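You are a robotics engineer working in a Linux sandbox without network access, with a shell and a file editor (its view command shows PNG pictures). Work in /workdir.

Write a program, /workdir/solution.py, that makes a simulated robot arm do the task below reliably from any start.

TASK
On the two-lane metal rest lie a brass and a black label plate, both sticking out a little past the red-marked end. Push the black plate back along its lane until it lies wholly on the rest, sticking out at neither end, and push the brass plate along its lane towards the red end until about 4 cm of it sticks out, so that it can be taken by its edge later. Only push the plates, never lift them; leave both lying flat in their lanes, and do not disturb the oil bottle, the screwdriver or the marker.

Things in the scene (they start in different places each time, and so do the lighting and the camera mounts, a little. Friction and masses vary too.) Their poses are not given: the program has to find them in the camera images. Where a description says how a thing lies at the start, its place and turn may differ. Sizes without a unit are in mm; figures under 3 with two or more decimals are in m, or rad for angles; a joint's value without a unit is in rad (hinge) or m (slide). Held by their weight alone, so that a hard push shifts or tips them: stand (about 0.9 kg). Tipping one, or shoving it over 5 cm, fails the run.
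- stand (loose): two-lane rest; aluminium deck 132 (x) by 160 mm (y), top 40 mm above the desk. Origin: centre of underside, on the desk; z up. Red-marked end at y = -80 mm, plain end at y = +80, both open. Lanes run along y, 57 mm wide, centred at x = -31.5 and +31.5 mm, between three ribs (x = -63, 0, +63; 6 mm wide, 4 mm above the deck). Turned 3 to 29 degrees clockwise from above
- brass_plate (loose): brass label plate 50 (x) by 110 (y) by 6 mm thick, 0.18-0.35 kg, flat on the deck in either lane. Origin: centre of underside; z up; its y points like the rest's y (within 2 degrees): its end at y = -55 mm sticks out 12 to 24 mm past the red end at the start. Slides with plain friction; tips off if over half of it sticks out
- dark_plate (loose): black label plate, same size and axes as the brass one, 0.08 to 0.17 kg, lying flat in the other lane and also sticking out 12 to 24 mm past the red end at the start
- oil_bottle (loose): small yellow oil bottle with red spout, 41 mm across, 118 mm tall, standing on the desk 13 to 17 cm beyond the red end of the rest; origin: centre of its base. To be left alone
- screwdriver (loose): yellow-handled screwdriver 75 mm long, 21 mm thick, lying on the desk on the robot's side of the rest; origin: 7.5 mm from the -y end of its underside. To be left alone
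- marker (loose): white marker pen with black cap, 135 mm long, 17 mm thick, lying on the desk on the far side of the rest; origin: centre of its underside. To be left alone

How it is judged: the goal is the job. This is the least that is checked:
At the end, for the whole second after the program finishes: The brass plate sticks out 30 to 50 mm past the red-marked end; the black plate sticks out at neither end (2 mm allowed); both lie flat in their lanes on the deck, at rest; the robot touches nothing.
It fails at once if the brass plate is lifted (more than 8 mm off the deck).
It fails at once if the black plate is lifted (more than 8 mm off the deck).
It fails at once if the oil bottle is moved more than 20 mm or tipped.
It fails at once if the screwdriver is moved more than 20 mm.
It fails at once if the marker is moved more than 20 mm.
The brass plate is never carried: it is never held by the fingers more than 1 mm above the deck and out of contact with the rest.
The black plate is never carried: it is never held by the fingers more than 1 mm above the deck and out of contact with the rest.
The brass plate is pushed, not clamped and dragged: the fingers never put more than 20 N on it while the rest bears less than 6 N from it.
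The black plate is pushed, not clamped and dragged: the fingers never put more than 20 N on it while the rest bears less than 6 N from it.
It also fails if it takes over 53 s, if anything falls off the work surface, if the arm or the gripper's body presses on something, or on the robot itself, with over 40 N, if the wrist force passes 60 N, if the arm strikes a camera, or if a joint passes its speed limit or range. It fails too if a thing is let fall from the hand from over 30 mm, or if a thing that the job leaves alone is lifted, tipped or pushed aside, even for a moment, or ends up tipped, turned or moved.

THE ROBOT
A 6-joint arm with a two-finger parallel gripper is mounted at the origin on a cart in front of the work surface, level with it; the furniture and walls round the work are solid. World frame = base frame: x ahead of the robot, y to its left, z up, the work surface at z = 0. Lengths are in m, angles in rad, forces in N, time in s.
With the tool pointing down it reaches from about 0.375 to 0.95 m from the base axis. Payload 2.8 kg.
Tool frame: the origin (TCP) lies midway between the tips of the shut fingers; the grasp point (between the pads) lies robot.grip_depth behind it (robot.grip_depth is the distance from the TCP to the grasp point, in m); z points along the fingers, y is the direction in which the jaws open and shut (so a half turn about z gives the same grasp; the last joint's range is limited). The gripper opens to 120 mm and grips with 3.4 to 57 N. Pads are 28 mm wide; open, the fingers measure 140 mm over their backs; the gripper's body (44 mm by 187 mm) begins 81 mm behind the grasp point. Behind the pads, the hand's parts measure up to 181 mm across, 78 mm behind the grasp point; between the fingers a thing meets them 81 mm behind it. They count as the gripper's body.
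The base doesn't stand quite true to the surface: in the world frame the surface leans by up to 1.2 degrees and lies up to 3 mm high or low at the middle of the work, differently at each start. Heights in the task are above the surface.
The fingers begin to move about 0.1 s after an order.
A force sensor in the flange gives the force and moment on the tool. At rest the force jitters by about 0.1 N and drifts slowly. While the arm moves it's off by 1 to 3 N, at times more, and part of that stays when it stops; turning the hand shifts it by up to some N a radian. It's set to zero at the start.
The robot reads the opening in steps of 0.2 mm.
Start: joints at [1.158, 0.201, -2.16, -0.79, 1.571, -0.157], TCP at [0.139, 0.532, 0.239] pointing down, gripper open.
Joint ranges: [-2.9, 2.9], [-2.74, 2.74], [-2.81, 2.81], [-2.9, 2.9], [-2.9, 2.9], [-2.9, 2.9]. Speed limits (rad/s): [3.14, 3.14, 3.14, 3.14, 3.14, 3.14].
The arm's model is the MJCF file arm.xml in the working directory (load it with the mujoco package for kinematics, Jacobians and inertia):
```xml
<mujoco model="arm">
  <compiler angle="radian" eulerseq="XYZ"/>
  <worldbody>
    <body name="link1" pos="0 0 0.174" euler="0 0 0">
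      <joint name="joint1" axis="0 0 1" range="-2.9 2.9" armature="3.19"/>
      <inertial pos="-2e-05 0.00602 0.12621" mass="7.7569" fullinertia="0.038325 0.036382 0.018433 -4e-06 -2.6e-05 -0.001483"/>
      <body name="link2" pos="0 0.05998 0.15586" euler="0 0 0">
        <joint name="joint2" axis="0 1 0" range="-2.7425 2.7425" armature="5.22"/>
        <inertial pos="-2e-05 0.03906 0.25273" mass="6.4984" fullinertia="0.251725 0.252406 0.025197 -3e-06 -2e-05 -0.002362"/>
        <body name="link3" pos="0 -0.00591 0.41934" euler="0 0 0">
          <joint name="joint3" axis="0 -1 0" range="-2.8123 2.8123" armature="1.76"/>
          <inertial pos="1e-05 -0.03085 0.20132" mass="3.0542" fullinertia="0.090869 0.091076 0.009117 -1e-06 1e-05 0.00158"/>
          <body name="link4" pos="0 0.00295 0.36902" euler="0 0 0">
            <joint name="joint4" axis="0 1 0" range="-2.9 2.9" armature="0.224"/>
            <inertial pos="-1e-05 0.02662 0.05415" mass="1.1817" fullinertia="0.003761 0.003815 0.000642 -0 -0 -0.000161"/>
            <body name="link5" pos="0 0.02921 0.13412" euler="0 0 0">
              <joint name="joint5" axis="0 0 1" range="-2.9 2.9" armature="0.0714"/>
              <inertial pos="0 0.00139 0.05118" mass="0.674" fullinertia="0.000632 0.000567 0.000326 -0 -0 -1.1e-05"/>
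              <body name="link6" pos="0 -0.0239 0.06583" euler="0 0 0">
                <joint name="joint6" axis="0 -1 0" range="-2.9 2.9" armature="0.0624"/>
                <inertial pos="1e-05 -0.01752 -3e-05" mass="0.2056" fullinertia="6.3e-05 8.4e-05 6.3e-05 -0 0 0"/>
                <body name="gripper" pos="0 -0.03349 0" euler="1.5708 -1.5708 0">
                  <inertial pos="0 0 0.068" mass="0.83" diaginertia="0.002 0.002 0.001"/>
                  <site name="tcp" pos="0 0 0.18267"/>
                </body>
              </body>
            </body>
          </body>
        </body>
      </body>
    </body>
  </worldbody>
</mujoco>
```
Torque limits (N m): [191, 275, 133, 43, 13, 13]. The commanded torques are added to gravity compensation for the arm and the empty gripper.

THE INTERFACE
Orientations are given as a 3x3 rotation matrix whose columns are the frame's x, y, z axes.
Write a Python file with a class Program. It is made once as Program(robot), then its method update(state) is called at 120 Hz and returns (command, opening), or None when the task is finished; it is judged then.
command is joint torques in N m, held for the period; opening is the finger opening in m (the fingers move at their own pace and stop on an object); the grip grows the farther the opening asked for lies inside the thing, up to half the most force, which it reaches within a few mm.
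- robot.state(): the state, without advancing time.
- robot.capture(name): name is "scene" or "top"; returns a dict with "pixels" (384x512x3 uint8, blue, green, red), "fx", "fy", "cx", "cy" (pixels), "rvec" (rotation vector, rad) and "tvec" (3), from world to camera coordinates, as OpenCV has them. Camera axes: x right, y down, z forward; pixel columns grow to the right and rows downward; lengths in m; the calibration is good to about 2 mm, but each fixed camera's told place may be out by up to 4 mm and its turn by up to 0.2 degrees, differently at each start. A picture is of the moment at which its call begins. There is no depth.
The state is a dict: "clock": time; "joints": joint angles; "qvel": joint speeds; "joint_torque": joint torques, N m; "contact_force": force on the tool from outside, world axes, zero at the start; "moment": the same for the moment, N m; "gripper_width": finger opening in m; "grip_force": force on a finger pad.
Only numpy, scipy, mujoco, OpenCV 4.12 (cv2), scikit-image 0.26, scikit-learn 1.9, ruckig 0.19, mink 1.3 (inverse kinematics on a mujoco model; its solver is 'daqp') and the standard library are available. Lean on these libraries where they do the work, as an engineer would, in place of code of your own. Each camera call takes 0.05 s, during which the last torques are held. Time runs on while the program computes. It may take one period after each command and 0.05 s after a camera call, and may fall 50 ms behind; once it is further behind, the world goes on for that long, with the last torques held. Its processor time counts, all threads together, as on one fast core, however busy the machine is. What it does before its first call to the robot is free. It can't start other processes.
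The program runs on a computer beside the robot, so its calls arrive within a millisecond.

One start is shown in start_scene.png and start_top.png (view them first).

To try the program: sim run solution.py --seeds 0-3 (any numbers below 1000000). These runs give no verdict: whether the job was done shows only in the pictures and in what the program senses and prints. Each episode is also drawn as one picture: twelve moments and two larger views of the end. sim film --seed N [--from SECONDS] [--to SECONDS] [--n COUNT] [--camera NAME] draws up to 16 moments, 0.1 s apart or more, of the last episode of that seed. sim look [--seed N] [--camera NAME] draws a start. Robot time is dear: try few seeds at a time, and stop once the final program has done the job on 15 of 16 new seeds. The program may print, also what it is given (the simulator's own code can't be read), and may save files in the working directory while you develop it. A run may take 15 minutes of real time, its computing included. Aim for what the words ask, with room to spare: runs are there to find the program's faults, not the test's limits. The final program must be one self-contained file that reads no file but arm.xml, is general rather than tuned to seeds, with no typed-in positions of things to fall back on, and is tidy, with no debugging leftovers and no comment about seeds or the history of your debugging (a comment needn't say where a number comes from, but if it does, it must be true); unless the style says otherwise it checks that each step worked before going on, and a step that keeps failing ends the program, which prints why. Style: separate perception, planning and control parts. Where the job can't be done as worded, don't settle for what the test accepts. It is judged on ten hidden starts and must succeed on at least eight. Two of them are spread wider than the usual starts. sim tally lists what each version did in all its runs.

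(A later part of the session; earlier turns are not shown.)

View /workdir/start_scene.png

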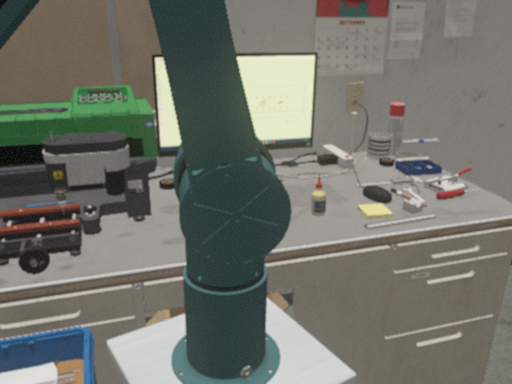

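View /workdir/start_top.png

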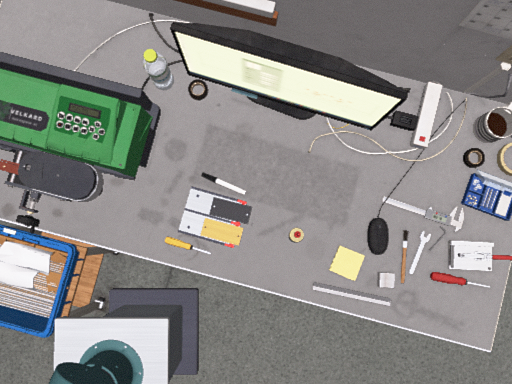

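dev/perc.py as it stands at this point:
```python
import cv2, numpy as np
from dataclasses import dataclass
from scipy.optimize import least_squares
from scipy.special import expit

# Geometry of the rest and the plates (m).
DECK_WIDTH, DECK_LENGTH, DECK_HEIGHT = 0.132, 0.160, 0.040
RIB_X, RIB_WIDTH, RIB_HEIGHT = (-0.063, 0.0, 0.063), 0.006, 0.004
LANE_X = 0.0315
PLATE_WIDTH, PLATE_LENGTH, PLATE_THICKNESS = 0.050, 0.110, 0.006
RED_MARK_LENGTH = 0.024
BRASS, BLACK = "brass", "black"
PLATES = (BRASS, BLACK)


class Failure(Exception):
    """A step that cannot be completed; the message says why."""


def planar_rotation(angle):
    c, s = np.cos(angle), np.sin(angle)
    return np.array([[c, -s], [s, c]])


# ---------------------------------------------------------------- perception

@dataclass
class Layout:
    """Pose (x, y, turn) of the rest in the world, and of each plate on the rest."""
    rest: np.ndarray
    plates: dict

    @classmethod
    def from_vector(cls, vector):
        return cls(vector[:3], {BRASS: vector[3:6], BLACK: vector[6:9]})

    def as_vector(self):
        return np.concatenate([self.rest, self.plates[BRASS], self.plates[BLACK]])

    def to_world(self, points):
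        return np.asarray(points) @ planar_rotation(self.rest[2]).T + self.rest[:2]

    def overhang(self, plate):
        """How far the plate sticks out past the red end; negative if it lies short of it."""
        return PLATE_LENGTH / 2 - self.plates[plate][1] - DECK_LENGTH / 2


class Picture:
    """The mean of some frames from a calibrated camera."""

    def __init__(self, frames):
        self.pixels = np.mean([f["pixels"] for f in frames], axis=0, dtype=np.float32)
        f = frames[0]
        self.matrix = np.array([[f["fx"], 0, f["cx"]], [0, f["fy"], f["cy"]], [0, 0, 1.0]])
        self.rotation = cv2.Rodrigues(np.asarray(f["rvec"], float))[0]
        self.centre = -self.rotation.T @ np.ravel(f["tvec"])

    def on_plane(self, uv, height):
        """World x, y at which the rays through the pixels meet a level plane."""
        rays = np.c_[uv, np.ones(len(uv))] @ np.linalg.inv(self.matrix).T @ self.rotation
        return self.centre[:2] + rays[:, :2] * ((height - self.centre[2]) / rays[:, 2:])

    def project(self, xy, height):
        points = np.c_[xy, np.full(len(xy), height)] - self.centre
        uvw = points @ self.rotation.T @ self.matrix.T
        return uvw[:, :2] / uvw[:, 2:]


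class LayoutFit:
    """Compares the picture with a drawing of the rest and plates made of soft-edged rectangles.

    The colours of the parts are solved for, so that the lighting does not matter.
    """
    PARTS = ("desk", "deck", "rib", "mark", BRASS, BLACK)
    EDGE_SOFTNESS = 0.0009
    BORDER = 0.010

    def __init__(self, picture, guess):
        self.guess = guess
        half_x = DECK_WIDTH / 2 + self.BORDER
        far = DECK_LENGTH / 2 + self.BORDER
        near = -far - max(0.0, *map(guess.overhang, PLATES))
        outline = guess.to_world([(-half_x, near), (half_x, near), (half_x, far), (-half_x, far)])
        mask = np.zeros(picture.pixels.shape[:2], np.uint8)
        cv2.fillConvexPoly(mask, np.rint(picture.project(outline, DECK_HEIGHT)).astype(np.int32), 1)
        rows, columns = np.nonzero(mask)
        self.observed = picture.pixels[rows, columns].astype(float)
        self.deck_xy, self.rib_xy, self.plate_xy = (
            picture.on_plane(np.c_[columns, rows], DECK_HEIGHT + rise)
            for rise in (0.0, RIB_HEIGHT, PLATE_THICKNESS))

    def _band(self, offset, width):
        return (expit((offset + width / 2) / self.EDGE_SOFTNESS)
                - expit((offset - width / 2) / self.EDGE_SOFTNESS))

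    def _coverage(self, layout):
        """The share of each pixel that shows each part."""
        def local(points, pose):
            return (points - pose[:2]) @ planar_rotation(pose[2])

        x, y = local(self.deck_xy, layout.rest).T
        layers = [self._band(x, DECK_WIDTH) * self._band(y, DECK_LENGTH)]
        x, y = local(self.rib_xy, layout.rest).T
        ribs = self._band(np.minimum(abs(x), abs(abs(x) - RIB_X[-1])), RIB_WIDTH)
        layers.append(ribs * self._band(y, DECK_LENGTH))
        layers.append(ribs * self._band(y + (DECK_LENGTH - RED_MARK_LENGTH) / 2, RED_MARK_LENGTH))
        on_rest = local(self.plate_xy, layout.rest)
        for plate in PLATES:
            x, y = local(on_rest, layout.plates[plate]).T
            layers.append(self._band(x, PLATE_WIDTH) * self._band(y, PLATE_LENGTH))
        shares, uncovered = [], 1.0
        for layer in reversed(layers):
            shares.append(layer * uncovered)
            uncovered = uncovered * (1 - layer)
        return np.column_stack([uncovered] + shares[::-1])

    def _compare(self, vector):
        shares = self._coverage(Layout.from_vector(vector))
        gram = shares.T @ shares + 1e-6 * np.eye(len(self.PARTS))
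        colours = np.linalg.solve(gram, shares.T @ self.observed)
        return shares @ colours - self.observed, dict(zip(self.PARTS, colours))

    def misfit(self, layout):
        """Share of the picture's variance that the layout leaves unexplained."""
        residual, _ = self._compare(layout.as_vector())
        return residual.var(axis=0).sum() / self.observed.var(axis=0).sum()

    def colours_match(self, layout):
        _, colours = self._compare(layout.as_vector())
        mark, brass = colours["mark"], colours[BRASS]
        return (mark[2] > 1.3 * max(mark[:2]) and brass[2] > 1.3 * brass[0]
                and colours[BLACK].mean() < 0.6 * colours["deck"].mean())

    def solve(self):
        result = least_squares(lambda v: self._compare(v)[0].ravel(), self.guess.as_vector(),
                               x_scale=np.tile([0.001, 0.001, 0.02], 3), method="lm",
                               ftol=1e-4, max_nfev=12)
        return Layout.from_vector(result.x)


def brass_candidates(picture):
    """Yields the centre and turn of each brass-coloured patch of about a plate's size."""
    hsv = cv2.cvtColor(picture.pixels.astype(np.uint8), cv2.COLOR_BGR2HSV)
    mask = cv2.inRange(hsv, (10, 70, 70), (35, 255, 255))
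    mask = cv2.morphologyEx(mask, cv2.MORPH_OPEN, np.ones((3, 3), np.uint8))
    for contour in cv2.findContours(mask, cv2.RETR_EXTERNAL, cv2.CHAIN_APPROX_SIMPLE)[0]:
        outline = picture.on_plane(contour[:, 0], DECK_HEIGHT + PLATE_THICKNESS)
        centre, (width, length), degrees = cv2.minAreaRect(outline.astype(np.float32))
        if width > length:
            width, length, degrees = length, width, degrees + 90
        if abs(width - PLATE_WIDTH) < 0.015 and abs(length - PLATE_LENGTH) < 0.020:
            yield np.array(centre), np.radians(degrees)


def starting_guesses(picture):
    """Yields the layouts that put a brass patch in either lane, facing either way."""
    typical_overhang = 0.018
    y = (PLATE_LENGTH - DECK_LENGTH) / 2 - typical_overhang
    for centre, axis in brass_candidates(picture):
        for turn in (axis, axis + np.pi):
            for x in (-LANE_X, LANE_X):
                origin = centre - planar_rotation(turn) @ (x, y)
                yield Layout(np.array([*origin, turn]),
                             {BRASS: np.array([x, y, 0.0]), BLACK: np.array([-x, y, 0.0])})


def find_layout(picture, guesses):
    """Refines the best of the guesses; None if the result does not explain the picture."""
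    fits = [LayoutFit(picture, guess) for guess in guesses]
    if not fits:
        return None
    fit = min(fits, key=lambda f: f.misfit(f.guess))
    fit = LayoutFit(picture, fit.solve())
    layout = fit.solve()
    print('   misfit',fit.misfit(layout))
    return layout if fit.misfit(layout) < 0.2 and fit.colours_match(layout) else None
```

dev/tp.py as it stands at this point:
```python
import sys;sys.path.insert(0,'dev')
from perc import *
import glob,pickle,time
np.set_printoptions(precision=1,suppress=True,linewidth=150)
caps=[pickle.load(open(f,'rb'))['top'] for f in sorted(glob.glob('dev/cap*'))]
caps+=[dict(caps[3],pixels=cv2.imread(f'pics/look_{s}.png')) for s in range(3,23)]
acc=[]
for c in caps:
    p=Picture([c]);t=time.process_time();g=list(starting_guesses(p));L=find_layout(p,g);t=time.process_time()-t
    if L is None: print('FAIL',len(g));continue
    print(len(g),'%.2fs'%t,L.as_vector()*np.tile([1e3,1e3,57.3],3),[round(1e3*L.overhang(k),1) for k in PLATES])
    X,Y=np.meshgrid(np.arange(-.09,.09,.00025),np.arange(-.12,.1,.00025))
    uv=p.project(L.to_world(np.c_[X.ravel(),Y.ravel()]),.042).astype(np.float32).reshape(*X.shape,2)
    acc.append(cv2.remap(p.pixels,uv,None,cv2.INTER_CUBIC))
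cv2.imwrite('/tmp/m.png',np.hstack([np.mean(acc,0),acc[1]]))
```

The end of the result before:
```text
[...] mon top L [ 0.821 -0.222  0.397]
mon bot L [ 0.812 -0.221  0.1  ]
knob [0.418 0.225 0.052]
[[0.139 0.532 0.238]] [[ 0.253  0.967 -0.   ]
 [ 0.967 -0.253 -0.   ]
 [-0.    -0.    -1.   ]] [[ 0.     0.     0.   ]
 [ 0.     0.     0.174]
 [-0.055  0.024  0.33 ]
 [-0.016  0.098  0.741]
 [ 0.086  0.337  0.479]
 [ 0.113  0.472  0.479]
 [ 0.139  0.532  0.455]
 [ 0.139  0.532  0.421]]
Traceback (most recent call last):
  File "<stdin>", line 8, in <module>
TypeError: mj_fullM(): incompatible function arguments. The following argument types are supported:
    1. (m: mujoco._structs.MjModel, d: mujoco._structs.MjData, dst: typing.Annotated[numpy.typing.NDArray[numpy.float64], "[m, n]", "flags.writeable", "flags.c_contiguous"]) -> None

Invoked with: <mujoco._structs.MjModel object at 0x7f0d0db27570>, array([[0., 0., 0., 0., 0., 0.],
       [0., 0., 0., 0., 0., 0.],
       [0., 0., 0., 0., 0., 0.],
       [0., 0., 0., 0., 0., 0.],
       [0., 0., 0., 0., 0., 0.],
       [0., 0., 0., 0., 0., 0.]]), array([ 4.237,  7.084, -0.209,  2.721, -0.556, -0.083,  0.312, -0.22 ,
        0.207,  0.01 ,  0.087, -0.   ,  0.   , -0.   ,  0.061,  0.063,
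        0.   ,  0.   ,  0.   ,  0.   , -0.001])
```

```bash
cd /workdir; python - <<'E'
p=open('dev/perc.py').read()
body=p[p.index('# Geometry of the rest'):]
body=body.replace("    print('   misfit',fit.misfit(layout))\n","")
body=body.replace("RED_MARK_LENGTH = 0.024\n","RED_TIP_LENGTH = 0.026                         # red paint on the ends of the ribs\nRED_STRIPE_Y, RED_STRIPE_WIDTH = -0.072, 0.010  # and across the deck\n")
body=body.replace('"deck", "rib", "mark", BRASS','"deck", "stripe", "rib", "tip", BRASS')
body=body.replace("""        layers = [self._band(x, DECK_WIDTH) * self._band(y, DECK_LENGTH)]
""","""        across = self._band(x, DECK_WIDTH)
        layers = [across * self._band(y, DECK_LENGTH),
                  across * self._band(y - RED_STRIPE_Y, RED_STRIPE_WIDTH)]
""").replace("RED_MARK_LENGTH","RED_TIP_LENGTH").replace('mark, brass = colours["mark"]','tip, brass = colours["tip"]').replace("mark[2] > 1.3 * max(mark[:2])","tip[2] > 1.3 * max(tip[:2])")
head='''"""Pushes the black plate wholly onto the rest and the brass plate 4 cm out past its red end.

Perception fits a drawing of the rest and the plates to the top camera's picture. Planning turns
that layout into strokes of the shut fingers. Control carries them out, finding each stroke's
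height by touch. After every stroke the arm moves aside and the result is measured.
"""
from collections import deque
from dataclasses import dataclass

import cv2
import mink
import mujoco
import numpy as np
import ruckig
from scipy.optimize import least_squares
from scipy.spatial.transform import Rotation
from scipy.special import expit

PERIOD = 1 / 120

'''
tail='''

# ------------------------------------------------------------------ planning

GOAL_OVERHANG = {BLACK: (PLATE_LENGTH - DECK_LENGTH) / 2, BRASS: 0.040}
GOAL_TOLERANCE = {BLACK: 0.015, BRASS: 0.004}

FINGER_HALF_WIDTH = 0.014
TIP_CLEARANCE = 0.002      # fingertips above the deck while they push
RUN_UP = 0.014             # gap to the plate before a push; exceeds the camera's error
OUTWARD_LEAN = np.radians(22)
HOVER_HEIGHT = 0.075       # clears the rest and the plates
TRAVEL_HEIGHT = 0.19       # clears the oil bottle
SWING_HEIGHT = 0.42        # clears the machine on the desk
SWING_RADIUS = 0.42
ASIDE_AZIMUTH = np.radians(-70)  # off the desk, where the arm hides none of it from the camera


def hand_pose(xy, height, heading, lean=0.0):
    """A TCP pose: x, y, z, the direction in which the jaws open, and the lean about that axis."""
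    return np.array([*xy, height, heading, lean])


def at_height(pose, height):
    return hand_pose(pose[:2], height, *pose[3:])


def hand_rotation(pose):
    pointing_down = np.array([[0, 1, 0], [1, 0, 0], [0, 0, -1.0]])
    return Rotation.from_euler("ZX", pose[3:]).as_matrix() @ pointing_down


def swing_pose(azimuth, height):
    return hand_pose(SWING_RADIUS * np.array([np.cos(azimuth), np.sin(azimuth)]), height, azimuth)


@dataclass
class Stroke:
    """One push along a lane. Its poses are at the nominal height, which the touch corrects."""
    plate: str
    entry: np.ndarray   # upright above the red end, where the hand comes down and goes up
    touch: np.ndarray   # fingertips resting on the surface whose height is felt
    start: np.ndarray
    end: np.ndarray
    release: np.ndarray


def unfinished_plate(layout):
    """The next plate to push. Black is first: its wide tolerance absorbs the camera's error."""
    for plate in (BLACK, BRASS):
        if abs(layout.overhang(plate) - GOAL_OVERHANG[plate]) > GOAL_TOLERANCE[plate]:
            return plate
    return None


def check_lanes(layout):
    for plate, (x, _, turn) in layout.plates.items():
        if abs(abs(x) - LANE_X) > 0.006 or abs(turn) > np.radians(6):
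            raise Failure(f"the {plate} plate is not in its lane")


def plan_stroke(layout, plate, lane_shift):
    """Plans the push that brings a plate to its goal.

    lane_shift is how much farther along the lanes things lie than the camera says.
    """
    plate_x, plate_y, _ = layout.plates[plate]
    travel = layout.overhang(plate) - GOAL_OVERHANG[plate]
    direction = np.sign(travel)
    # Behind a plate, the hand leans to the red end to keep the wrist off the machine.
    lean = OUTWARD_LEAN if direction < 0 else 0.0
    corner_drop = FINGER_HALF_WIDTH * np.sin(lean)
    reach = FINGER_HALF_WIDTH * np.cos(lean) + (PLATE_THICKNESS - TIP_CLEARANCE) * np.tan(lean)
    heading = np.arctan2(np.sin(layout.rest[2]), np.cos(layout.rest[2]))

    def pose(y, tip_height, lean=lean):
        xy = layout.to_world((plate_x, y + lane_shift))
        return hand_pose(xy, tip_height + corner_drop, heading, lean)

    contact_y = plate_y - direction * (PLATE_LENGTH / 2 + reach)
    start_y, end_y = contact_y - direction * RUN_UP, contact_y + travel
    if direction > 0:
        # No deck lies before the plate, so feel the plate's top where the deck bears it.
        touch = pose(-DECK_LENGTH / 2 + 2 * FINGER_HALF_WIDTH, DECK_HEIGHT + PLATE_THICKNESS)
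    elif start_y < DECK_LENGTH / 2:
        touch = pose(start_y, DECK_HEIGHT)
    else:
        raise Failure(f"there is no room behind the {plate} plate to push it from")
    push_height = DECK_HEIGHT + TIP_CLEARANCE
    return Stroke(plate, entry=pose(-DECK_LENGTH / 2, HOVER_HEIGHT, lean=0.0), touch=touch,
                  start=pose(start_y, push_height), end=pose(end_y, push_height),
                  release=pose(end_y - direction * 0.006, push_height))


# ------------------------------------------------------------------- control

def profile(distance, speed, acceleration):
    """Yields the share of the way covered after each period of a jerk-limited move."""
    if distance < 1e-6:
        return
    request, trajectory = ruckig.InputParameter(1), ruckig.Trajectory(1)
    request.target_position = [distance]
    request.max_velocity, request.max_acceleration = [speed], [acceleration]
    request.max_jerk = [8 * acceleration]
    ruckig.Ruckig(1).calculate(request, trajectory)
    for time in np.arange(PERIOD, trajectory.duration + PERIOD, PERIOD):
        yield trajectory.at_time(min(time, trajectory.duration))[0][0] / distance


class Kinematics:
    """The arm's model, without gravity, which the robot compensates itself."""

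    def __init__(self):
        self.model = mujoco.MjModel.from_xml_path("arm.xml")
        self.model.opt.gravity[:] = 0
        self.data = mujoco.MjData(self.model)
        self.configuration = mink.Configuration(self.model)
        self.task = mink.FrameTask("tcp", "site", position_cost=1.0, orientation_cost=0.3)

    def tcp(self, joints):
        self.data.qpos[:] = joints
        mujoco.mj_kinematics(self.model, self.data)
        return self.data.site("tcp").xpos.copy()

    def inverse(self, pose, seed):
        self.configuration.update(seed)
        self.task.set_target(mink.SE3.from_rotation_and_translation(
            mink.SO3.from_matrix(hand_rotation(pose)), pose[:3]))
        for _ in range(60):
            velocity = mink.solve_ik(self.configuration, [self.task], 1.0, "daqp", damping=1e-6)
            size = np.abs(velocity).max()
            self.configuration.integrate_inplace(velocity, min(1.0, 0.2 / max(size, 1e-9)))
            if np.linalg.norm(self.task.compute_error(self.configuration)) < 1e-6:
                return self.configuration.q
        raise Failure(f"the hand cannot reach {np.round(pose[:3], 3)}")

    def torque(self, joints, speeds, accelerations):
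        self.data.qpos[:], self.data.qvel[:], self.data.qacc[:] = joints, speeds, accelerations
        mujoco.mj_inverse(self.model, self.data)
        return self.data.qfrc_inverse.copy()


class Arm:
    """Joint servo and moves. A move is a generator that yields one torque command per period."""
    KP = np.array([5000, 7000, 3500, 500, 160, 80.0])
    KD = np.array([220, 330, 140, 18, 5.5, 3.2])
    KI = 6 * KP
    TORQUE_LIMIT = np.array([191, 275, 133, 43, 13, 13.0])
    TOUCH_FORCE, TOUCH_SPEED = 3.0, 0.008
    BLOCKED_FORCE = 8.0

    def __init__(self, kinematics, state):
        self.kinematics = kinematics
        self.state = state
        self.forces = deque([state["contact_force"]], maxlen=5)
        self.joints, self.speeds = np.array(state["joints"]), np.zeros(6)
        self.integral = np.zeros(6)
        self.pose = None

    def sense(self, state):
        self.state = state
        self.forces.append(state["contact_force"])

    @property
    def force(self):
        return np.mean(self.forces, axis=0)

    @property
    def tcp(self):
        return self.kinematics.tcp(self.state["joints"])

    def _servo(self, next_joints):
        next_speeds = (next_joints - self.joints) / PERIOD
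        speeds = (self.speeds + next_speeds) / 2
        error = self.joints - self.state["joints"]
        if np.abs(error).max() > 0.1:
            raise Failure("the arm does not follow its path")
        bound = 0.15 * self.TORQUE_LIMIT
        self.integral = np.clip(self.integral + self.KI * error * PERIOD, -bound, bound)
        torque = (self.kinematics.torque(self.joints, speeds, (next_speeds - self.speeds) / PERIOD)
                  + self.KP * error + self.KD * (speeds - self.state["qvel"]) + self.integral)
        self.joints, self.speeds = next_joints, next_speeds
        return np.clip(torque, -self.TORQUE_LIMIT, self.TORQUE_LIMIT)

    def hold(self, duration):
        self.speeds = np.zeros(6)
        for _ in range(round(duration / PERIOD)):
            yield self._servo(self.joints)

    def rest(self):
        """Leaves a torque that is safe to hold while the program looks and computes."""
        yield from self.hold(0.25)
        yield np.zeros(6)

    def resume(self):
        """Takes the servo up from wherever the arm has crept to while it rested."""
        yield np.zeros(6)
        self.joints, self.integral = np.array(self.state["joints"]), np.zeros(6)

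    def swing(self, pose):
        """Moves to a pose along a straight line in joint space."""
        origin, goal = self.joints, self.kinematics.inverse(pose, self.joints)
        for share in profile(np.abs(goal - origin).max(), 1.2, 2.5):
            yield self._servo(origin + share * (goal - origin))
        self.pose = pose

    def move(self, pose, speed=0.25, acceleration=0.8, until=lambda: False):
        """Moves the TCP in a straight line. Returns whether the condition stopped it early."""
        origin, change = self.pose, pose - self.pose
        distance = max(np.linalg.norm(change[:3]), 0.25 * np.linalg.norm(change[3:]))
        for share in profile(distance, speed, acceleration):
            if until():
                self.speeds = np.zeros(6)
                return True
            self.pose = origin + share * change
            yield self._servo(self.kinematics.inverse(self.pose, self.joints))
        return False

    def move_guarded(self, pose, speed):
        """Moves until the force on the hand changes too much. Returns whether it was blocked."""
        yield from self.hold(0.1)
        free = self.force
        return (yield from self.move(
            pose, speed, 0.2, lambda: np.linalg.norm(self.force - free) > self.BLOCKED_FORCE))

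    def feel_down(self, lowest):
        """Lowers the hand until it touches something. Returns the TCP's height, or None."""
        yield from self.hold(0.2)
        free = self.force[2]
        touched = yield from self.move(at_height(self.pose, lowest), self.TOUCH_SPEED, 0.1,
                                       lambda: self.force[2] - free > self.TOUCH_FORCE)
        return self.tcp[2] if touched else None


# ---------------------------------------------------------------------- task

class Program:
    MAX_STROKES = 4
    LATEST_STROKE = 39.0   # s; a stroke begun later could not end in time
    HEIGHT_DOUBT = 0.012   # how far a surface may lie from its nominal height

    def __init__(self, robot):
        kinematics = Kinematics()
        self.robot = robot
        self.arm = Arm(kinematics, robot.state())
        self.steps = self._run()

    def update(self, state):
        self.arm.sense(state)
        try:
            return next(self.steps), 0.0
        except StopIteration:
            return None
        except Failure as failure:
            print(f"Stopped: {failure}.")
            return None

    def _run(self):
        arm = self.arm
        layout = yield from self._look()
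        x, y, _ = arm.tcp
        yield from arm.swing(swing_pose(np.arctan2(y, x), SWING_HEIGHT))
        yield from arm.swing(swing_pose(np.arctan2(layout.rest[1], layout.rest[0]), SWING_HEIGHT))
        lane_shift, strokes = 0.0, 0
        while plate := unfinished_plate(layout):
            if strokes == self.MAX_STROKES or arm.state["clock"] > self.LATEST_STROKE:
                raise Failure(f"the {plate} plate is not in place after {strokes} pushes")
            completed = yield from self._push(plan_stroke(layout, plate, lane_shift))
            strokes += 1
            yield from arm.swing(swing_pose(ASIDE_AZIMUTH, TRAVEL_HEIGHT))
            before, layout = layout, (yield from self._look())
            if completed and abs(layout.overhang(plate) - before.overhang(plate)) > 0.002:
                miss = layout.overhang(plate) - GOAL_OVERHANG[plate]
                lane_shift = np.clip(lane_shift + miss, -0.012, 0.012)
        print(f"Done: brass overhang {1000 * layout.overhang(BRASS):.1f} mm, "
              f"black {-1000 * layout.overhang(BLACK):.1f} mm inside the red end.")

    def _look(self):
        """Measures the layout with the arm at rest."""
        for _ in range(3):
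            yield from self.arm.rest()
            picture = Picture([self.robot.capture("top") for _ in range(2)])
            layout = find_layout(picture)
            yield from self.arm.resume()
            if layout is not None:
                check_lanes(layout)
                return layout
        raise Failure("the top camera does not show the rest with both plates")

    def _push(self, stroke):
        """Carries out a stroke and lifts the hand clear. Returns whether it went all the way."""
        arm = self.arm
        yield from arm.swing(at_height(stroke.entry, max(arm.pose[2], TRAVEL_HEIGHT)))
        yield from arm.move(stroke.entry, 0.4, 1.2)
        yield from arm.move(at_height(stroke.touch, stroke.touch[2] + 2 * self.HEIGHT_DOUBT))
        completed = yield from self._feel_and_slide(stroke)
        yield from arm.move(at_height(arm.pose, HOVER_HEIGHT))
        yield from arm.move(at_height(stroke.entry, TRAVEL_HEIGHT), 0.35, 1.0)
        return completed

    def _feel_and_slide(self, stroke):
        arm = self.arm
        nominal = stroke.touch[2]
        yield from arm.move(at_height(stroke.touch, nominal + self.HEIGHT_DOUBT), 0.05, 0.4)
        felt = yield from arm.feel_down(nominal - self.HEIGHT_DOUBT)
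        if felt is None:
            print(f"Felt no surface for the {stroke.plate} plate's push.")
            return False
        start, end, release = (at_height(pose, pose[2] + felt - nominal)
                               for pose in (stroke.start, stroke.end, stroke.release))
        if not np.allclose(start[:2], stroke.touch[:2]):
            yield from arm.move(at_height(stroke.touch, felt + 0.010))
            yield from arm.move(at_height(start, felt + 0.010))
        blocked = yield from arm.move_guarded(start, 0.03)
        if not blocked:
            blocked = yield from arm.move_guarded(end, 0.025)
            yield from arm.hold(0.2)
            yield from arm.move(arm.pose + release - end, 0.05, 0.4)
        if blocked:
            print(f"The push of the {stroke.plate} plate was blocked.")
        return not blocked
'''
old=body[body.index("def starting_guesses"):]
new='''def starting_guesses(picture):
    """Yields layouts with a brass patch in either lane, facing either way, at various overhangs."""
    def lying(x, overhang):
        return np.array([x, (PLATE_LENGTH - DECK_LENGTH) / 2 - overhang, 0.0])

    for centre, axis in brass_candidates(picture):
        for turn, x, brass, black in product((axis, axis + np.pi), (-LANE_X, LANE_X),
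                                             (0.018, 0.030, 0.042), (0.018, -0.003, -0.025)):
            plates = {BRASS: lying(x, brass), BLACK: lying(-x, black)}
            origin = centre - planar_rotation(turn) @ plates[BRASS][:2]
            yield Layout(np.array([*origin, turn]), plates)


def find_layout(picture):
    """Refines the best starting guess; None if the result does not explain the picture."""
    fit = min((LayoutFit(picture, guess) for guess in starting_guesses(picture)),
              key=lambda f: f.misfit(f.guess), default=None)
    if fit is None:
        return None
    fit = LayoutFit(picture, fit.solve())
    layout = fit.solve()
    return layout if fit.misfit(layout) < 0.2 and fit.colours_match(layout) else None
'''
open('solution.py','w').write((head+body.replace(old,new)+tail).replace("from dataclasses import dataclass\n","from dataclasses import dataclass\nfrom itertools import product\n"))
E
sed -i 's/from perc import/sys.path.insert(0,".");from solution import/; s/find_layout(p,g)/find_layout(p)/; s/\[round(1e3\*L.overhang(k),1) for k in PLATES\]/np.array([1e3*L.overhang(k) for k in PLATES]),round(LayoutFit(p,L).misfit(L),3)/' dev/tp.py
OMP_NUM_THREADS=1 OPENBLAS_NUM_THREADS=1 python dev/tp.py
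# offline dry run against own arm model with friction
cat > dev/dry.py <<'E'
import sys;sys.path.insert(0,'.')
from solution import *
import glob,pickle,time
np.set_printoptions(precision=3,suppress=True,linewidth=150)
cap=pickle.load(open(sorted(glob.glob('dev/cap*'))[int(sys.argv[1])],'rb'))['top']
m=mujoco.MjModel.from_xml_path('arm.xml');m.opt.gravity[:]=0;m.opt.timestep=PERIOD/8;m.dof_frictionloss[:]=[4,5,3,1,.4,.3];d=mujoco.MjData(m)
d.qpos[:]=[1.158, 0.201, -2.16, -0.79, 1.571, -0.157];mujoco.mj_forward(m,d)
class R:
    def state(s):
        z=d.site_xpos[0][2]
        return dict(clock=d.time,joints=d.qpos.copy(),qvel=d.qvel.copy(),contact_force=np.array([0,0,max(0,.046-z)*2e4*(P.arm.speeds.any() and abs(P.arm.pose[2]-z)<1 ) if 'P' in globals() and P.arm.pose is not None and z<.046 and z>.0455 else 0]))
    def capture(s,n):return cap
r=R();P=Program(r);i=0;ts=[];prev=np.zeros(6);hist=[prev]
while 1:
    t=time.process_time();o=P.update(r.state());ts.append(time.process_time()-t)
    if o is None:break
    hist.append(o[0]);d.qfrc_applied[:]=hist[-1-int(sys.argv[2])]
    mujoco.mj_step(m,d,8);i+=1
    if i%60==0:print('%.1f'%d.time,d.site_xpos[0],d.qpos,1e3*(d.site_xpos[0]-P.arm.kinematics.tcp(P.arm.joints)))
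    if d.time>16:break
print(np.percentile(ts,[50,99]),sorted(ts)[-8:])
E
OMP_NUM_THREADS=1 python dev/dry.py 0 1
```

```text
36 0.53s [ 520.4 -211.   355.8   31.8  -48.3   -0.1  -31.6  -43.7    0.2] [23.3 18.7] 0.043
36 0.32s [ 572.6 -243.7  331.6   31.8  -38.2    0.9  -30.5  -38.9   -2. ] [13.2 13.9] 0.04
36 0.31s [ 536.5 -298.7  333.6   31.1  -41.6   -1.7  -31.1  -40.7   -0.9] [16.6 15.7] 0.039
36 0.33s [ 414.6 -257.3  346.4   31.8  -47.5   -1.3  -32.5  -43.9    0.2] [22.5 18.9] 0.044
36 0.33s [ 477.9 -307.3  334.3   32.7  -43.3   -1.3  -31.3  -45.4   -0.1] [18.3 20.4] 0.053
36 0.37s [ 405.5 -218.8  339.   -32.3  -44.    -1.6   30.2  -36.8   -1. ] [19.  11.8] 0.052
36 0.35s [ 435.4 -277.4  339.   -30.1  -41.3   -0.5   31.8  -47.4    1.3] [16.3 22.4] 0.039
36 0.43s [ 560.6 -177.7  337.4   32.9  -46.5    1.3  -32.3  -40.8   -0.6] [21.5 15.8] 0.098
72 0.53s [ 514.  -202.6  352.4  -30.4  -45.3   -0.3   30.8  -44.1   -0.7] [20.3 19.1] 0.052
36 0.64s [ 562.5 -299.3  350.   -30.8  -37.7    1.9   30.3  -43.9   -1.7] [12.7 18.9] 0.047
36 0.65s [ 501.6 -221.8  336.    31.1  -37.5    1.4  -31.   -47.7   -0.4] [12.5 22.7] 0.042
36 0.58s [ 548.4 -347.2  330.8  -32.4  -38.7   -0.9   33.1  -42.5    0. ] [13.7 17.5] 0.043
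36 0.41s [ 470.8 -263.3  333.6   31.9  -38.8   -1.6  -31.5  -46.5    0.1] [13.8 21.5] 0.047
36 0.48s [ 559.7 -327.   338.3   32.8  -38.    -1.5  -32.7  -38.4    1.2] [13.  13.4] 0.061
36 0.53s [ 431.4 -382.1  354.2  -31.4  -43.2    0.8   31.9  -42.6   -1.5] [18.2 17.6] 0.058
36 0.65s [ 564.4 -325.   332.   -31.5  -48.5   -0.4   31.8  -37.2    1.6] [23.5 12.2] 0.078
36 0.63s [ 561.5 -249.5  339.8   30.1  -38.8    1.6  -31.1  -48.6    0.7] [13.8 23.6] 0.043
36 0.54s [ 508.7 -202.4  341.2  -32.6  -46.     0.5   32.5  -49.8    0.4] [21.  24.8] 0.07
36 0.39s [ 524.5 -229.   333.1  -29.7  -41.5    0.2   31.4  -47.3    1.2] [16.5 22.3] 0.044
36 0.31s [ 465.6 -167.5  333.5  -31.7  -40.4   -0.2   30.6  -38.3   -0.4] [15.4 13.3] 0.043
36 0.51s [ 462.2 -301.6  345.3  -31.5  -47.8    1.8   32.   -43.4   -0.8] [22.8 18.4] 0.035
36 0.45s [ 492.4 -303.7  331.6  -30.9  -36.8   -1.3   32.3  -40.8    0.5] [11.8 15.8] 0.038
36 0.32s [ 551.3 -277.   346.8  -31.4  -36.8    1.1   30.1  -42.3   -1.9] [11.8 17.3] 0.044
72 0.43s [ 530.1 -284.1  332.    32.   -43.8   -1.2  -30.8  -39.7   -0.6] [18.8 14.7] 0.04
0.5 [0.138 0.531 0.243] [ 1.157  0.188 -2.159 -0.776  1.571 -0.194] [-0.387 -0.033 -0.333]
1.0 [0.135 0.503 0.303] [ 1.142  0.018 -2.143 -0.59   1.571 -0.674] [ 0.003  0.08  -0.188]
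1.5 [0.123 0.456 0.372] [ 1.124 -0.195 -2.124 -0.359  1.571 -1.274] [ 0.034  0.113 -0.131]
2.0 [0.107 0.41  0.417] [ 1.11  -0.362 -2.109 -0.177  1.571 -1.744] [ 0.022  0.044 -0.043]
2.5 [0.129 0.4   0.42 ] [ 1.051 -0.374 -2.108 -0.163  1.571 -1.779] [-0.24  -0.036  0.083]
3.0 [0.307 0.286 0.42 ] [ 0.542 -0.374 -2.108 -0.164  1.571 -1.779] [-0.412  0.386  0.124]
3.5 [0.415 0.063 0.42 ] [-0.058 -0.373 -2.108 -0.164  1.571 -1.777] [-0.036  0.52   0.012]
4.0 [ 0.396 -0.14   0.42 ] [-0.548 -0.373 -2.108 -0.164  1.571 -1.777] [ 0.078  0.206 -0.086]
4.5 [ 0.4   -0.171  0.422] [-0.603 -0.333 -2.076 -0.172  1.571 -1.822] [-0.391  0.296 -0.284]
5.0 [ 0.478 -0.28   0.422] [-0.686 -0.027 -1.837 -0.239  1.571 -2.165] [-0.097  0.159  0.059]
5.5 [ 0.483 -0.289  0.386] [-0.693  0.02  -1.892 -0.342  1.571 -2.19 ] [ 0.018 -0.202  0.451]
6.0 [ 0.483 -0.289  0.192] [-0.693  0.327 -2.171 -0.928  1.571 -2.19 ] [-0.045 -0.1    0.426]
6.5 [ 0.483 -0.288  0.075] [-0.692  0.633 -2.213 -1.274  1.571 -2.189] [-0.292  0.319 -0.088]
7.0 [ 0.485 -0.261  0.07 ] [-0.651  0.637 -2.245 -1.312  1.571 -2.148] [ 0.037 -0.182  0.066]
7.5 [ 0.485 -0.26   0.058] [-0.65   0.673 -2.244 -1.345  1.571 -2.146] [-0.028  0.229  0.021]
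8.0 [ 0.485 -0.26   0.057] [-0.65   0.677 -2.243 -1.348  1.571 -2.147] [-0.112  0.156 -0.133]
8.5 [ 0.485 -0.261  0.053] [-0.65   0.689 -2.242 -1.359  1.571 -2.148] [-0.044 -0.062  0.003]
9.0 [ 0.485 -0.261  0.049] [-0.65   0.7   -2.24  -1.37   1.571 -2.148] [-0.019 -0.034  0.008]
9.5 [ 0.486 -0.261  0.047] [-0.65   0.707 -2.239 -1.378  1.571 -2.147] [ 0.583 -0.403 -0.001]
10.0 [ 0.484 -0.272  0.056] [-0.669  0.682 -2.229 -1.341  1.571 -2.164] [0.06  0.267 0.446]
10.5 [ 0.48  -0.335  0.056] [-0.758  0.706 -2.143 -1.278  1.571 -2.255] [ 0.002  0.079 -0.006]
11.0 [ 0.479 -0.335  0.048] [-0.758  0.726 -2.14  -1.295  1.571 -2.256] [-0.215 -0.048 -0.081]
11.5 [ 0.48  -0.335  0.042] [-0.758  0.744 -2.138 -1.312  1.571 -2.255] [ 0.141 -0.208  0.126]
12.0 [ 0.48  -0.325  0.042] [-0.744  0.74  -2.153 -1.323  1.571 -2.241] [-0.001 -0.039 -0.041]
12.5 [ 0.481 -0.312  0.042] [-0.726  0.736 -2.171 -1.337  1.571 -2.223] [-0.002 -0.026 -0.   ]
13.0 [ 0.482 -0.3    0.042] [-0.709  0.732 -2.188 -1.35   1.571 -2.206] [-0.002 -0.026 -0.   ]
13.5 [ 0.483 -0.287  0.042] [-0.691  0.728 -2.205 -1.363  1.571 -2.188] [-0.002 -0.026  0.   ]
14.0 [ 0.484 -0.278  0.042] [-0.676  0.726 -2.217 -1.372  1.571 -2.173] [ 0.014 -0.035  0.025]
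14.5 [ 0.484 -0.283  0.042] [-0.683  0.726 -2.211 -1.368  1.571 -2.178] [0.291 0.081 0.504]
15.0 [ 0.483 -0.284  0.07 ] [-0.685  0.646 -2.217 -1.292  1.571 -2.183] [ 0.07  -0.214 -0.044]
15.5 [ 0.483 -0.284  0.109] [-0.687  0.533 -2.217 -1.178  1.571 -2.183] [-0.561  0.745 -0.709]
16.0 [ 0.483 -0.288  0.19 ] [-0.692  0.331 -2.173 -0.933  1.571 -2.189] [-0.096  0.04  -0.145]
[0.    0.001] [0.0012169240000003967, 0.0013394719999999527, 0.0015733399999997566, 0.0020699739999998634, 0.005207855999999955, 0.009538763999999977, 0.01279342799999994, 0.6501114100000001]
[ WARN:0@17.729] global loadsave.cpp:1063 imwrite_ Unsupported depth image for selected encoder is fallbacked to CV_8U.
```

```bash
cd /workdir; sed -i 's/np.array(\[\[0, 1, 0\], \[1, 0, 0\], \[0, 0, -1.0\]\])/np.array([[0, -1, 0], [-1, 0, 0], [0, 0, -1.0]])/' solution.py
cat > dev/logtail.py <<'E'

import pickle, time as _t
_P=Program
class Program(_P):
    def __init__(s,robot):
        s.log=[];s.pics=[];s.name='/workdir/dev/log_%d.pkl'%(_t.time()*1000)
        class R:
            state=staticmethod(robot.state)
            def capture(_,n):
                c=robot.capture(n);s.pics.append(c);return c
        super().__init__(R())
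    def _look(s):
        t=s.arm.state['clock'];q=s.arm.state['joints']
        L=yield from super()._look()
        print('look %.1f-%.1f'%(t,s.arm.state['clock']),np.round(L.as_vector()*np.tile([1e3,1e3,57.3],3),1).tolist(),'over',[round(float(1e3*L.overhang(k)),1) for k in PLATES],'creep %.4f'%abs(q-s.arm.state['joints']).max())
        return L
    def update(s,st):
        qd=s.arm.joints.copy()
        o=super().update(st)
        s.log.append(np.r_[st['clock'],st['joints'],qd,st['contact_force'],s.arm.tcp,s.arm.kinematics.tcp(qd),st['qvel'],o[0] if o else np.zeros(6)])
        if o is None:
            print(s.name);pickle.dump((np.array(s.log),s.pics),open(s.name,'wb'))
        return o
E
cat > dev/go.sh <<'E'
cd /workdir; cat solution.py dev/logtail.py > dev/logged.py; sim run dev/logged.py --seeds $1
E
sh dev/go.sh 0; python -c "import matplotlib"
```

```text
seed 0: ran (29.62 s, 0.53 s of it while the program computed)
  peaks (forces smoothed over 0.04 s; joint_speed as a share of its limit): {'wrist_N': 5.49, 'joint_speed': 0.41}
  printed:
    look 0.0-0.7 [572.6, -243.7, 331.6, 31.8, -38.2, 1.0, -30.5, -38.9, -2.0] over [13.2, 13.9] creep 0.0002
    look 16.9-17.4 [572.5, -244.2, 331.7, 31.7, -37.8, 0.9, -31.9, 2.6, 0.0] over [12.8, -27.6] creep 0.0003
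    look 27.9-28.3 [572.6, -244.2, 331.8, 29.3, -66.1, -0.8, -31.9, 2.7, -0.1] over [41.1, -27.7] creep 0.0006
    Done: brass overhang 41.1 mm, black 27.7 mm inside the red end.
    /workdir/dev/log_1799224466693.pkl
seed 0 drawn, picture: /workdir/pics/film_5_0.png
1 run
Traceback (most recent call last):
  File "<string>", line 1, in <module>
    import matplotlib
ModuleNotFoundError: No module named 'matplotlib'
```

View /workdir/pics/film_5_0.png

```bash
cd /workdir; cat > dev/pl.py <<'E'
import pickle,sys,glob,cv2,numpy as np
def plot(L,t0,t1):
    L=L[(L[:,0]>t0)&(L[:,0]<t1)];W=1600
    rows=[]
    for name,Y,lo,hi,st in[('force N',L[:,13:16],-6,8,2),('err mm',1e3*(L[:,16:19]-L[:,19:22]),-2,2,.5),('z mm',1e3*L[:,[18,21]],36,64,2)]:
        im=np.full((300,W,3),255,np.uint8);fy=lambda y:(299-(y-lo)/(hi-lo)*299);fx=lambda t:(t-t0)/(t1-t0)*W
        for y in np.arange(lo,hi,st):cv2.line(im,(0,int(fy(y))),(W,int(fy(y))),(220,)*3);cv2.putText(im,'%g'%y,(0,int(fy(y))),0,.4,(0,0,0))
        for t in range(int(t0),int(t1)+1):cv2.line(im,(int(fx(t)),0),(int(fx(t)),300),(220,)*3);cv2.putText(im,str(t),(int(fx(t)),295),0,.4,(0,0,0))
        for y,c in zip(Y.T,[(0,0,255),(0,160,0),(255,0,0)]):cv2.polylines(im,[np.c_[fx(L[:,0]),fy(y)].astype(np.int32)],0,c,1,cv2.LINE_AA)
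        cv2.putText(im,name,(40,15),0,.6,(0,0,0));rows.append(im)
    return np.vstack(rows)
f=sys.argv[3] if len(sys.argv)>3 else sorted(glob.glob('dev/log_*.pkl'))[-1]
cv2.imwrite('/tmp/p.png',plot(pickle.load(open(f,'rb'))[0],float(sys.argv[1]),float(sys.argv[2])))
E
python dev/pl.py 5 28; sim film --seed 0 --from 19 --to 26 --n 6 --camera x
```

View /tmp/p.png

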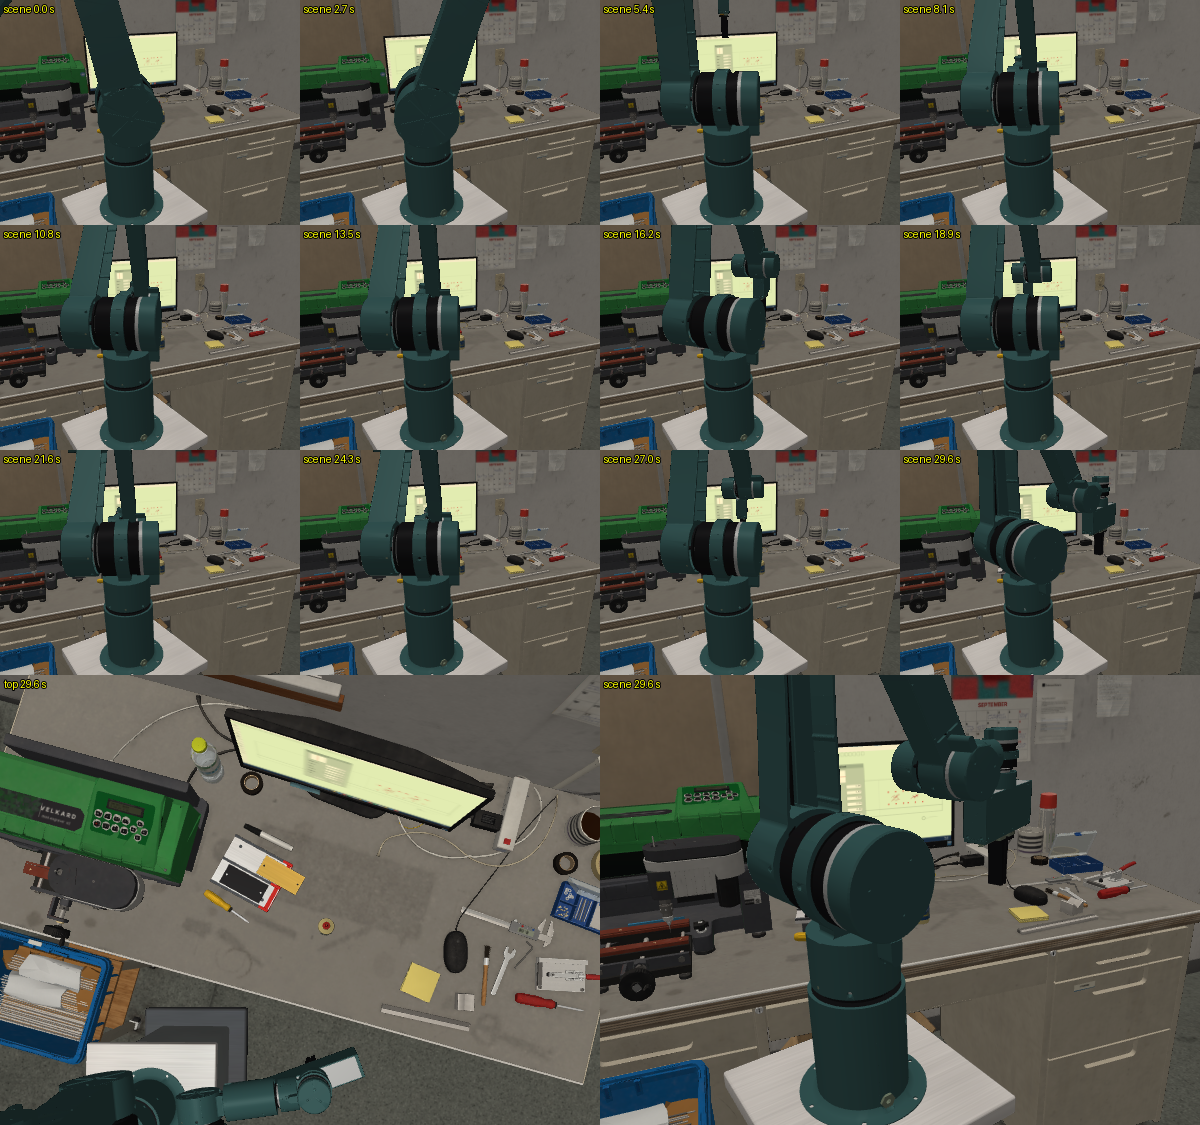

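```text
refused: cameras: scene, top
```

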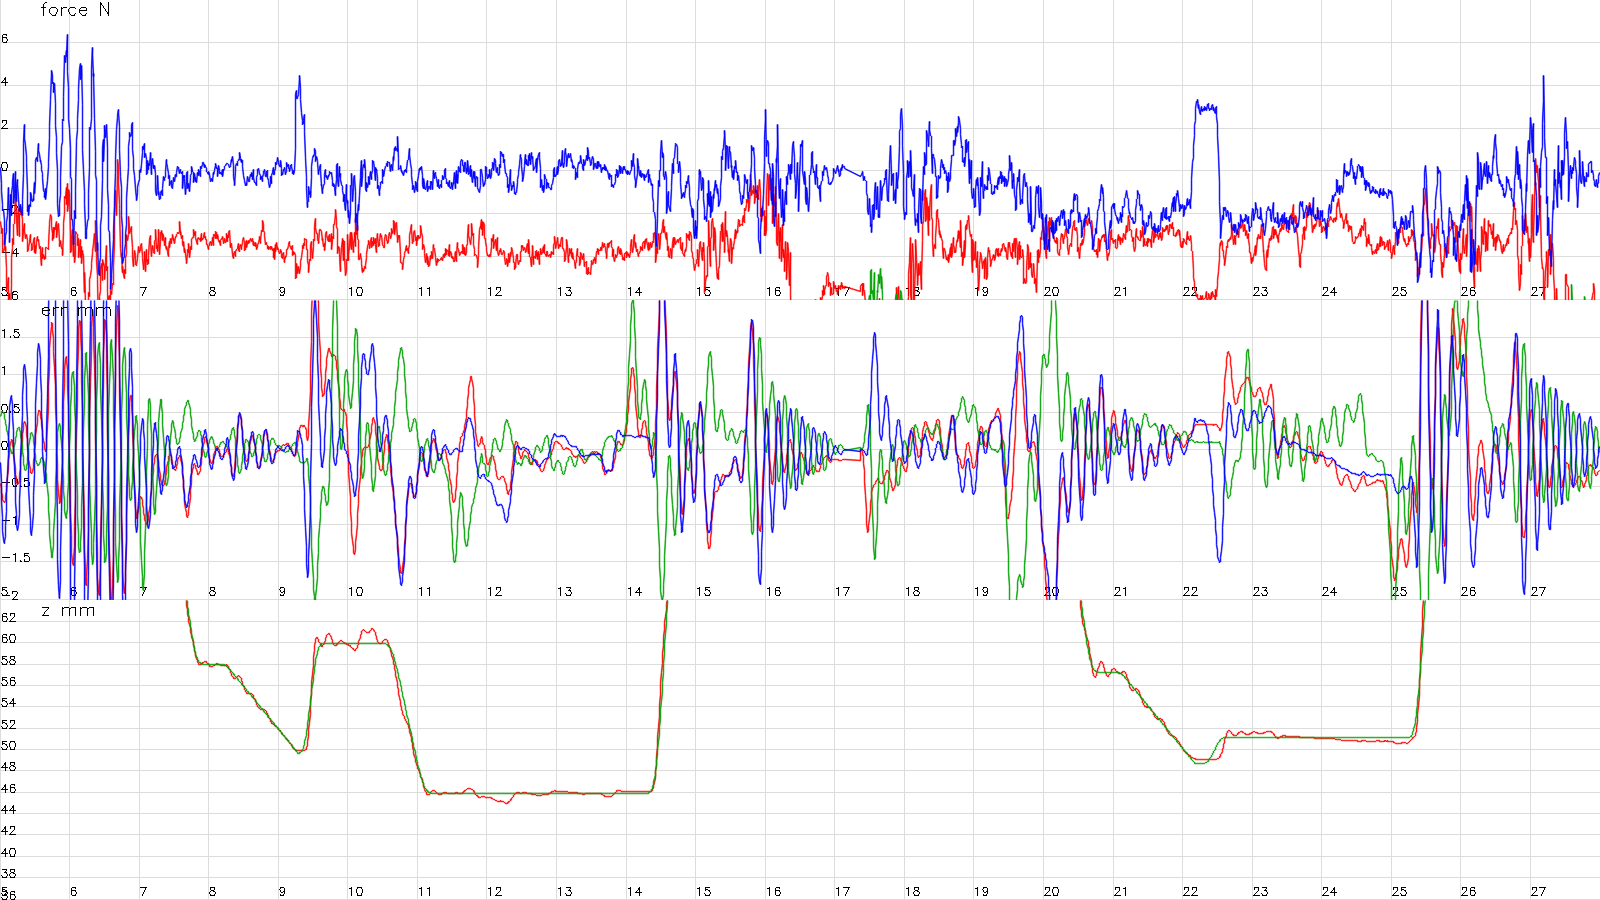

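```bash
cd /workdir; cat > dev/id.py <<'E'
import sys;sys.path.insert(0,'.')
from solution import *
import pickle,glob
from scipy.signal import lfilter,savgol_filter as sg
from scipy.ndimage import gaussian_filter1d as G
np.set_printoptions(precision=3,suppress=True,linewidth=150)
L=pickle.load(open(sorted(glob.glob('dev/log_*.pkl'))[-1],'rb'))[0]
L=L[(L[:,0]>1)&(L[:,0]<16.5)];print(np.diff(L[:,0]).max())
t=L[:,0];q=L[:,1:7];qv=L[:,22:28];u=L[:,28:34];K=Kinematics()
v=np.gradient(q,PERIOD,axis=0);a=np.gradient(v,PERIOD,axis=0)
sh=lambda x,d:np.interp(t-d,t,x)
tau=np.array([K.torque(*x) for x in zip(q,v,a)])
for j in range(6):
    ds=np.arange(-.01,.05,.001);e=[np.std(sh(v[:,j],d)-qv[:,j]) for d in ds]
    best=[]
    for d in np.arange(0,.06,.002):
        s=np.tanh(v[:,j]/.005)
        A=G(np.c_[tau[:,j],s,v[:,j],np.ones(len(t))],2,axis=0);y=G(sh(u[:,j],d),2)
        w=abs(v[:,j])>.01
        if w.sum()<20:continue
        c=np.linalg.lstsq(A[w],y[w],rcond=None)[0];best.append((np.std(A[w]@c-y[w]),d,c))
    print(j,'vel lag',ds[np.argmin(e)].round(3),min(e).round(4),min(best,key=lambda b:b[0]) if best else None, 'err rms',np.std(q[:,j]-L[:,7+j]).round(5))
M=np.zeros((6,6));K.torque(q[1200],0,0);mujoco.mj_forward(K.model,K.data);mujoco.mj_fullM(K.model,K.data,M);print(M)
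print(np.linalg.eigvals(np.linalg.solve(M,np.diag(Arm.KP)))**.5,np.linalg.eigvals(np.linalg.solve(M,np.diag(Arm.KD))))
W=1600;rows=[]
for j in range(6):
    im=np.full((160,W,3),255,np.uint8)
    for y,c in[((q-L[:,7:13])[:,j]*2e4,(0,0,255)),(u[:,j]/[.3,.3,.2,.05,.02,.02][j],(255,0,0))]:
        cv2.polylines(im,[np.c_[(t-1)/15.5*W,80-y].astype(np.int32)],0,c,1,cv2.LINE_AA)
    rows.append(im)
cv2.imwrite('/tmp/p.png',np.vstack(rows))
E
python dev/id.py
```

View /tmp/p.png

```text
0.00840000000000174
0 vel lag -0.001 0.0057 (np.float64(0.8227031714070834), np.float64(0.01), array([ 0.938, 10.184,  5.187,  0.038])) err rms 0.00057
1 vel lag -0.003 0.0119 (np.float64(2.769664510450285), np.float64(0.012), array([ 0.859, 17.198, 10.25 ,  0.273])) err rms 0.00079
2 vel lag -0.005 0.0145 (np.float64(3.2856496194189644), np.float64(0.024), array([0.702, 6.629, 6.94 , 0.077])) err rms 0.00103
3 vel lag 0.001 0.0127 (np.float64(0.9315958798492744), np.float64(0.012), array([ 0.872,  2.731,  1.333, -0.131])) err rms 0.00192
4 vel lag 0.046 0.0048 (np.float64(0.34672794861029127), np.float64(0.0), array([ 1.136,  0.005,  4.253, -0.23 ])) err rms 0.0003
5 vel lag -0.0 0.0038 (np.float64(0.02880203428280233), np.float64(0.0), array([ 1.113,  0.786,  0.43 , -0.002])) err rms 0.00241
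[[ 4.782 -0.113 -0.109  0.01   0.065 -0.001]
 [-0.113  7.21  -0.569  0.245 -0.    -0.   ]
 [-0.109 -0.569  2.62  -0.17   0.     0.   ]
 [ 0.01   0.245 -0.17   0.312 -0.    -0.   ]
 [ 0.065 -0.     0.    -0.     0.087 -0.   ]
 [-0.001 -0.     0.    -0.    -0.     0.063]]
[29.777 32.056 36.925 35.499 43.352 43.141] [69.245 65.417 38.82  44.651 50.408 56.823]
```

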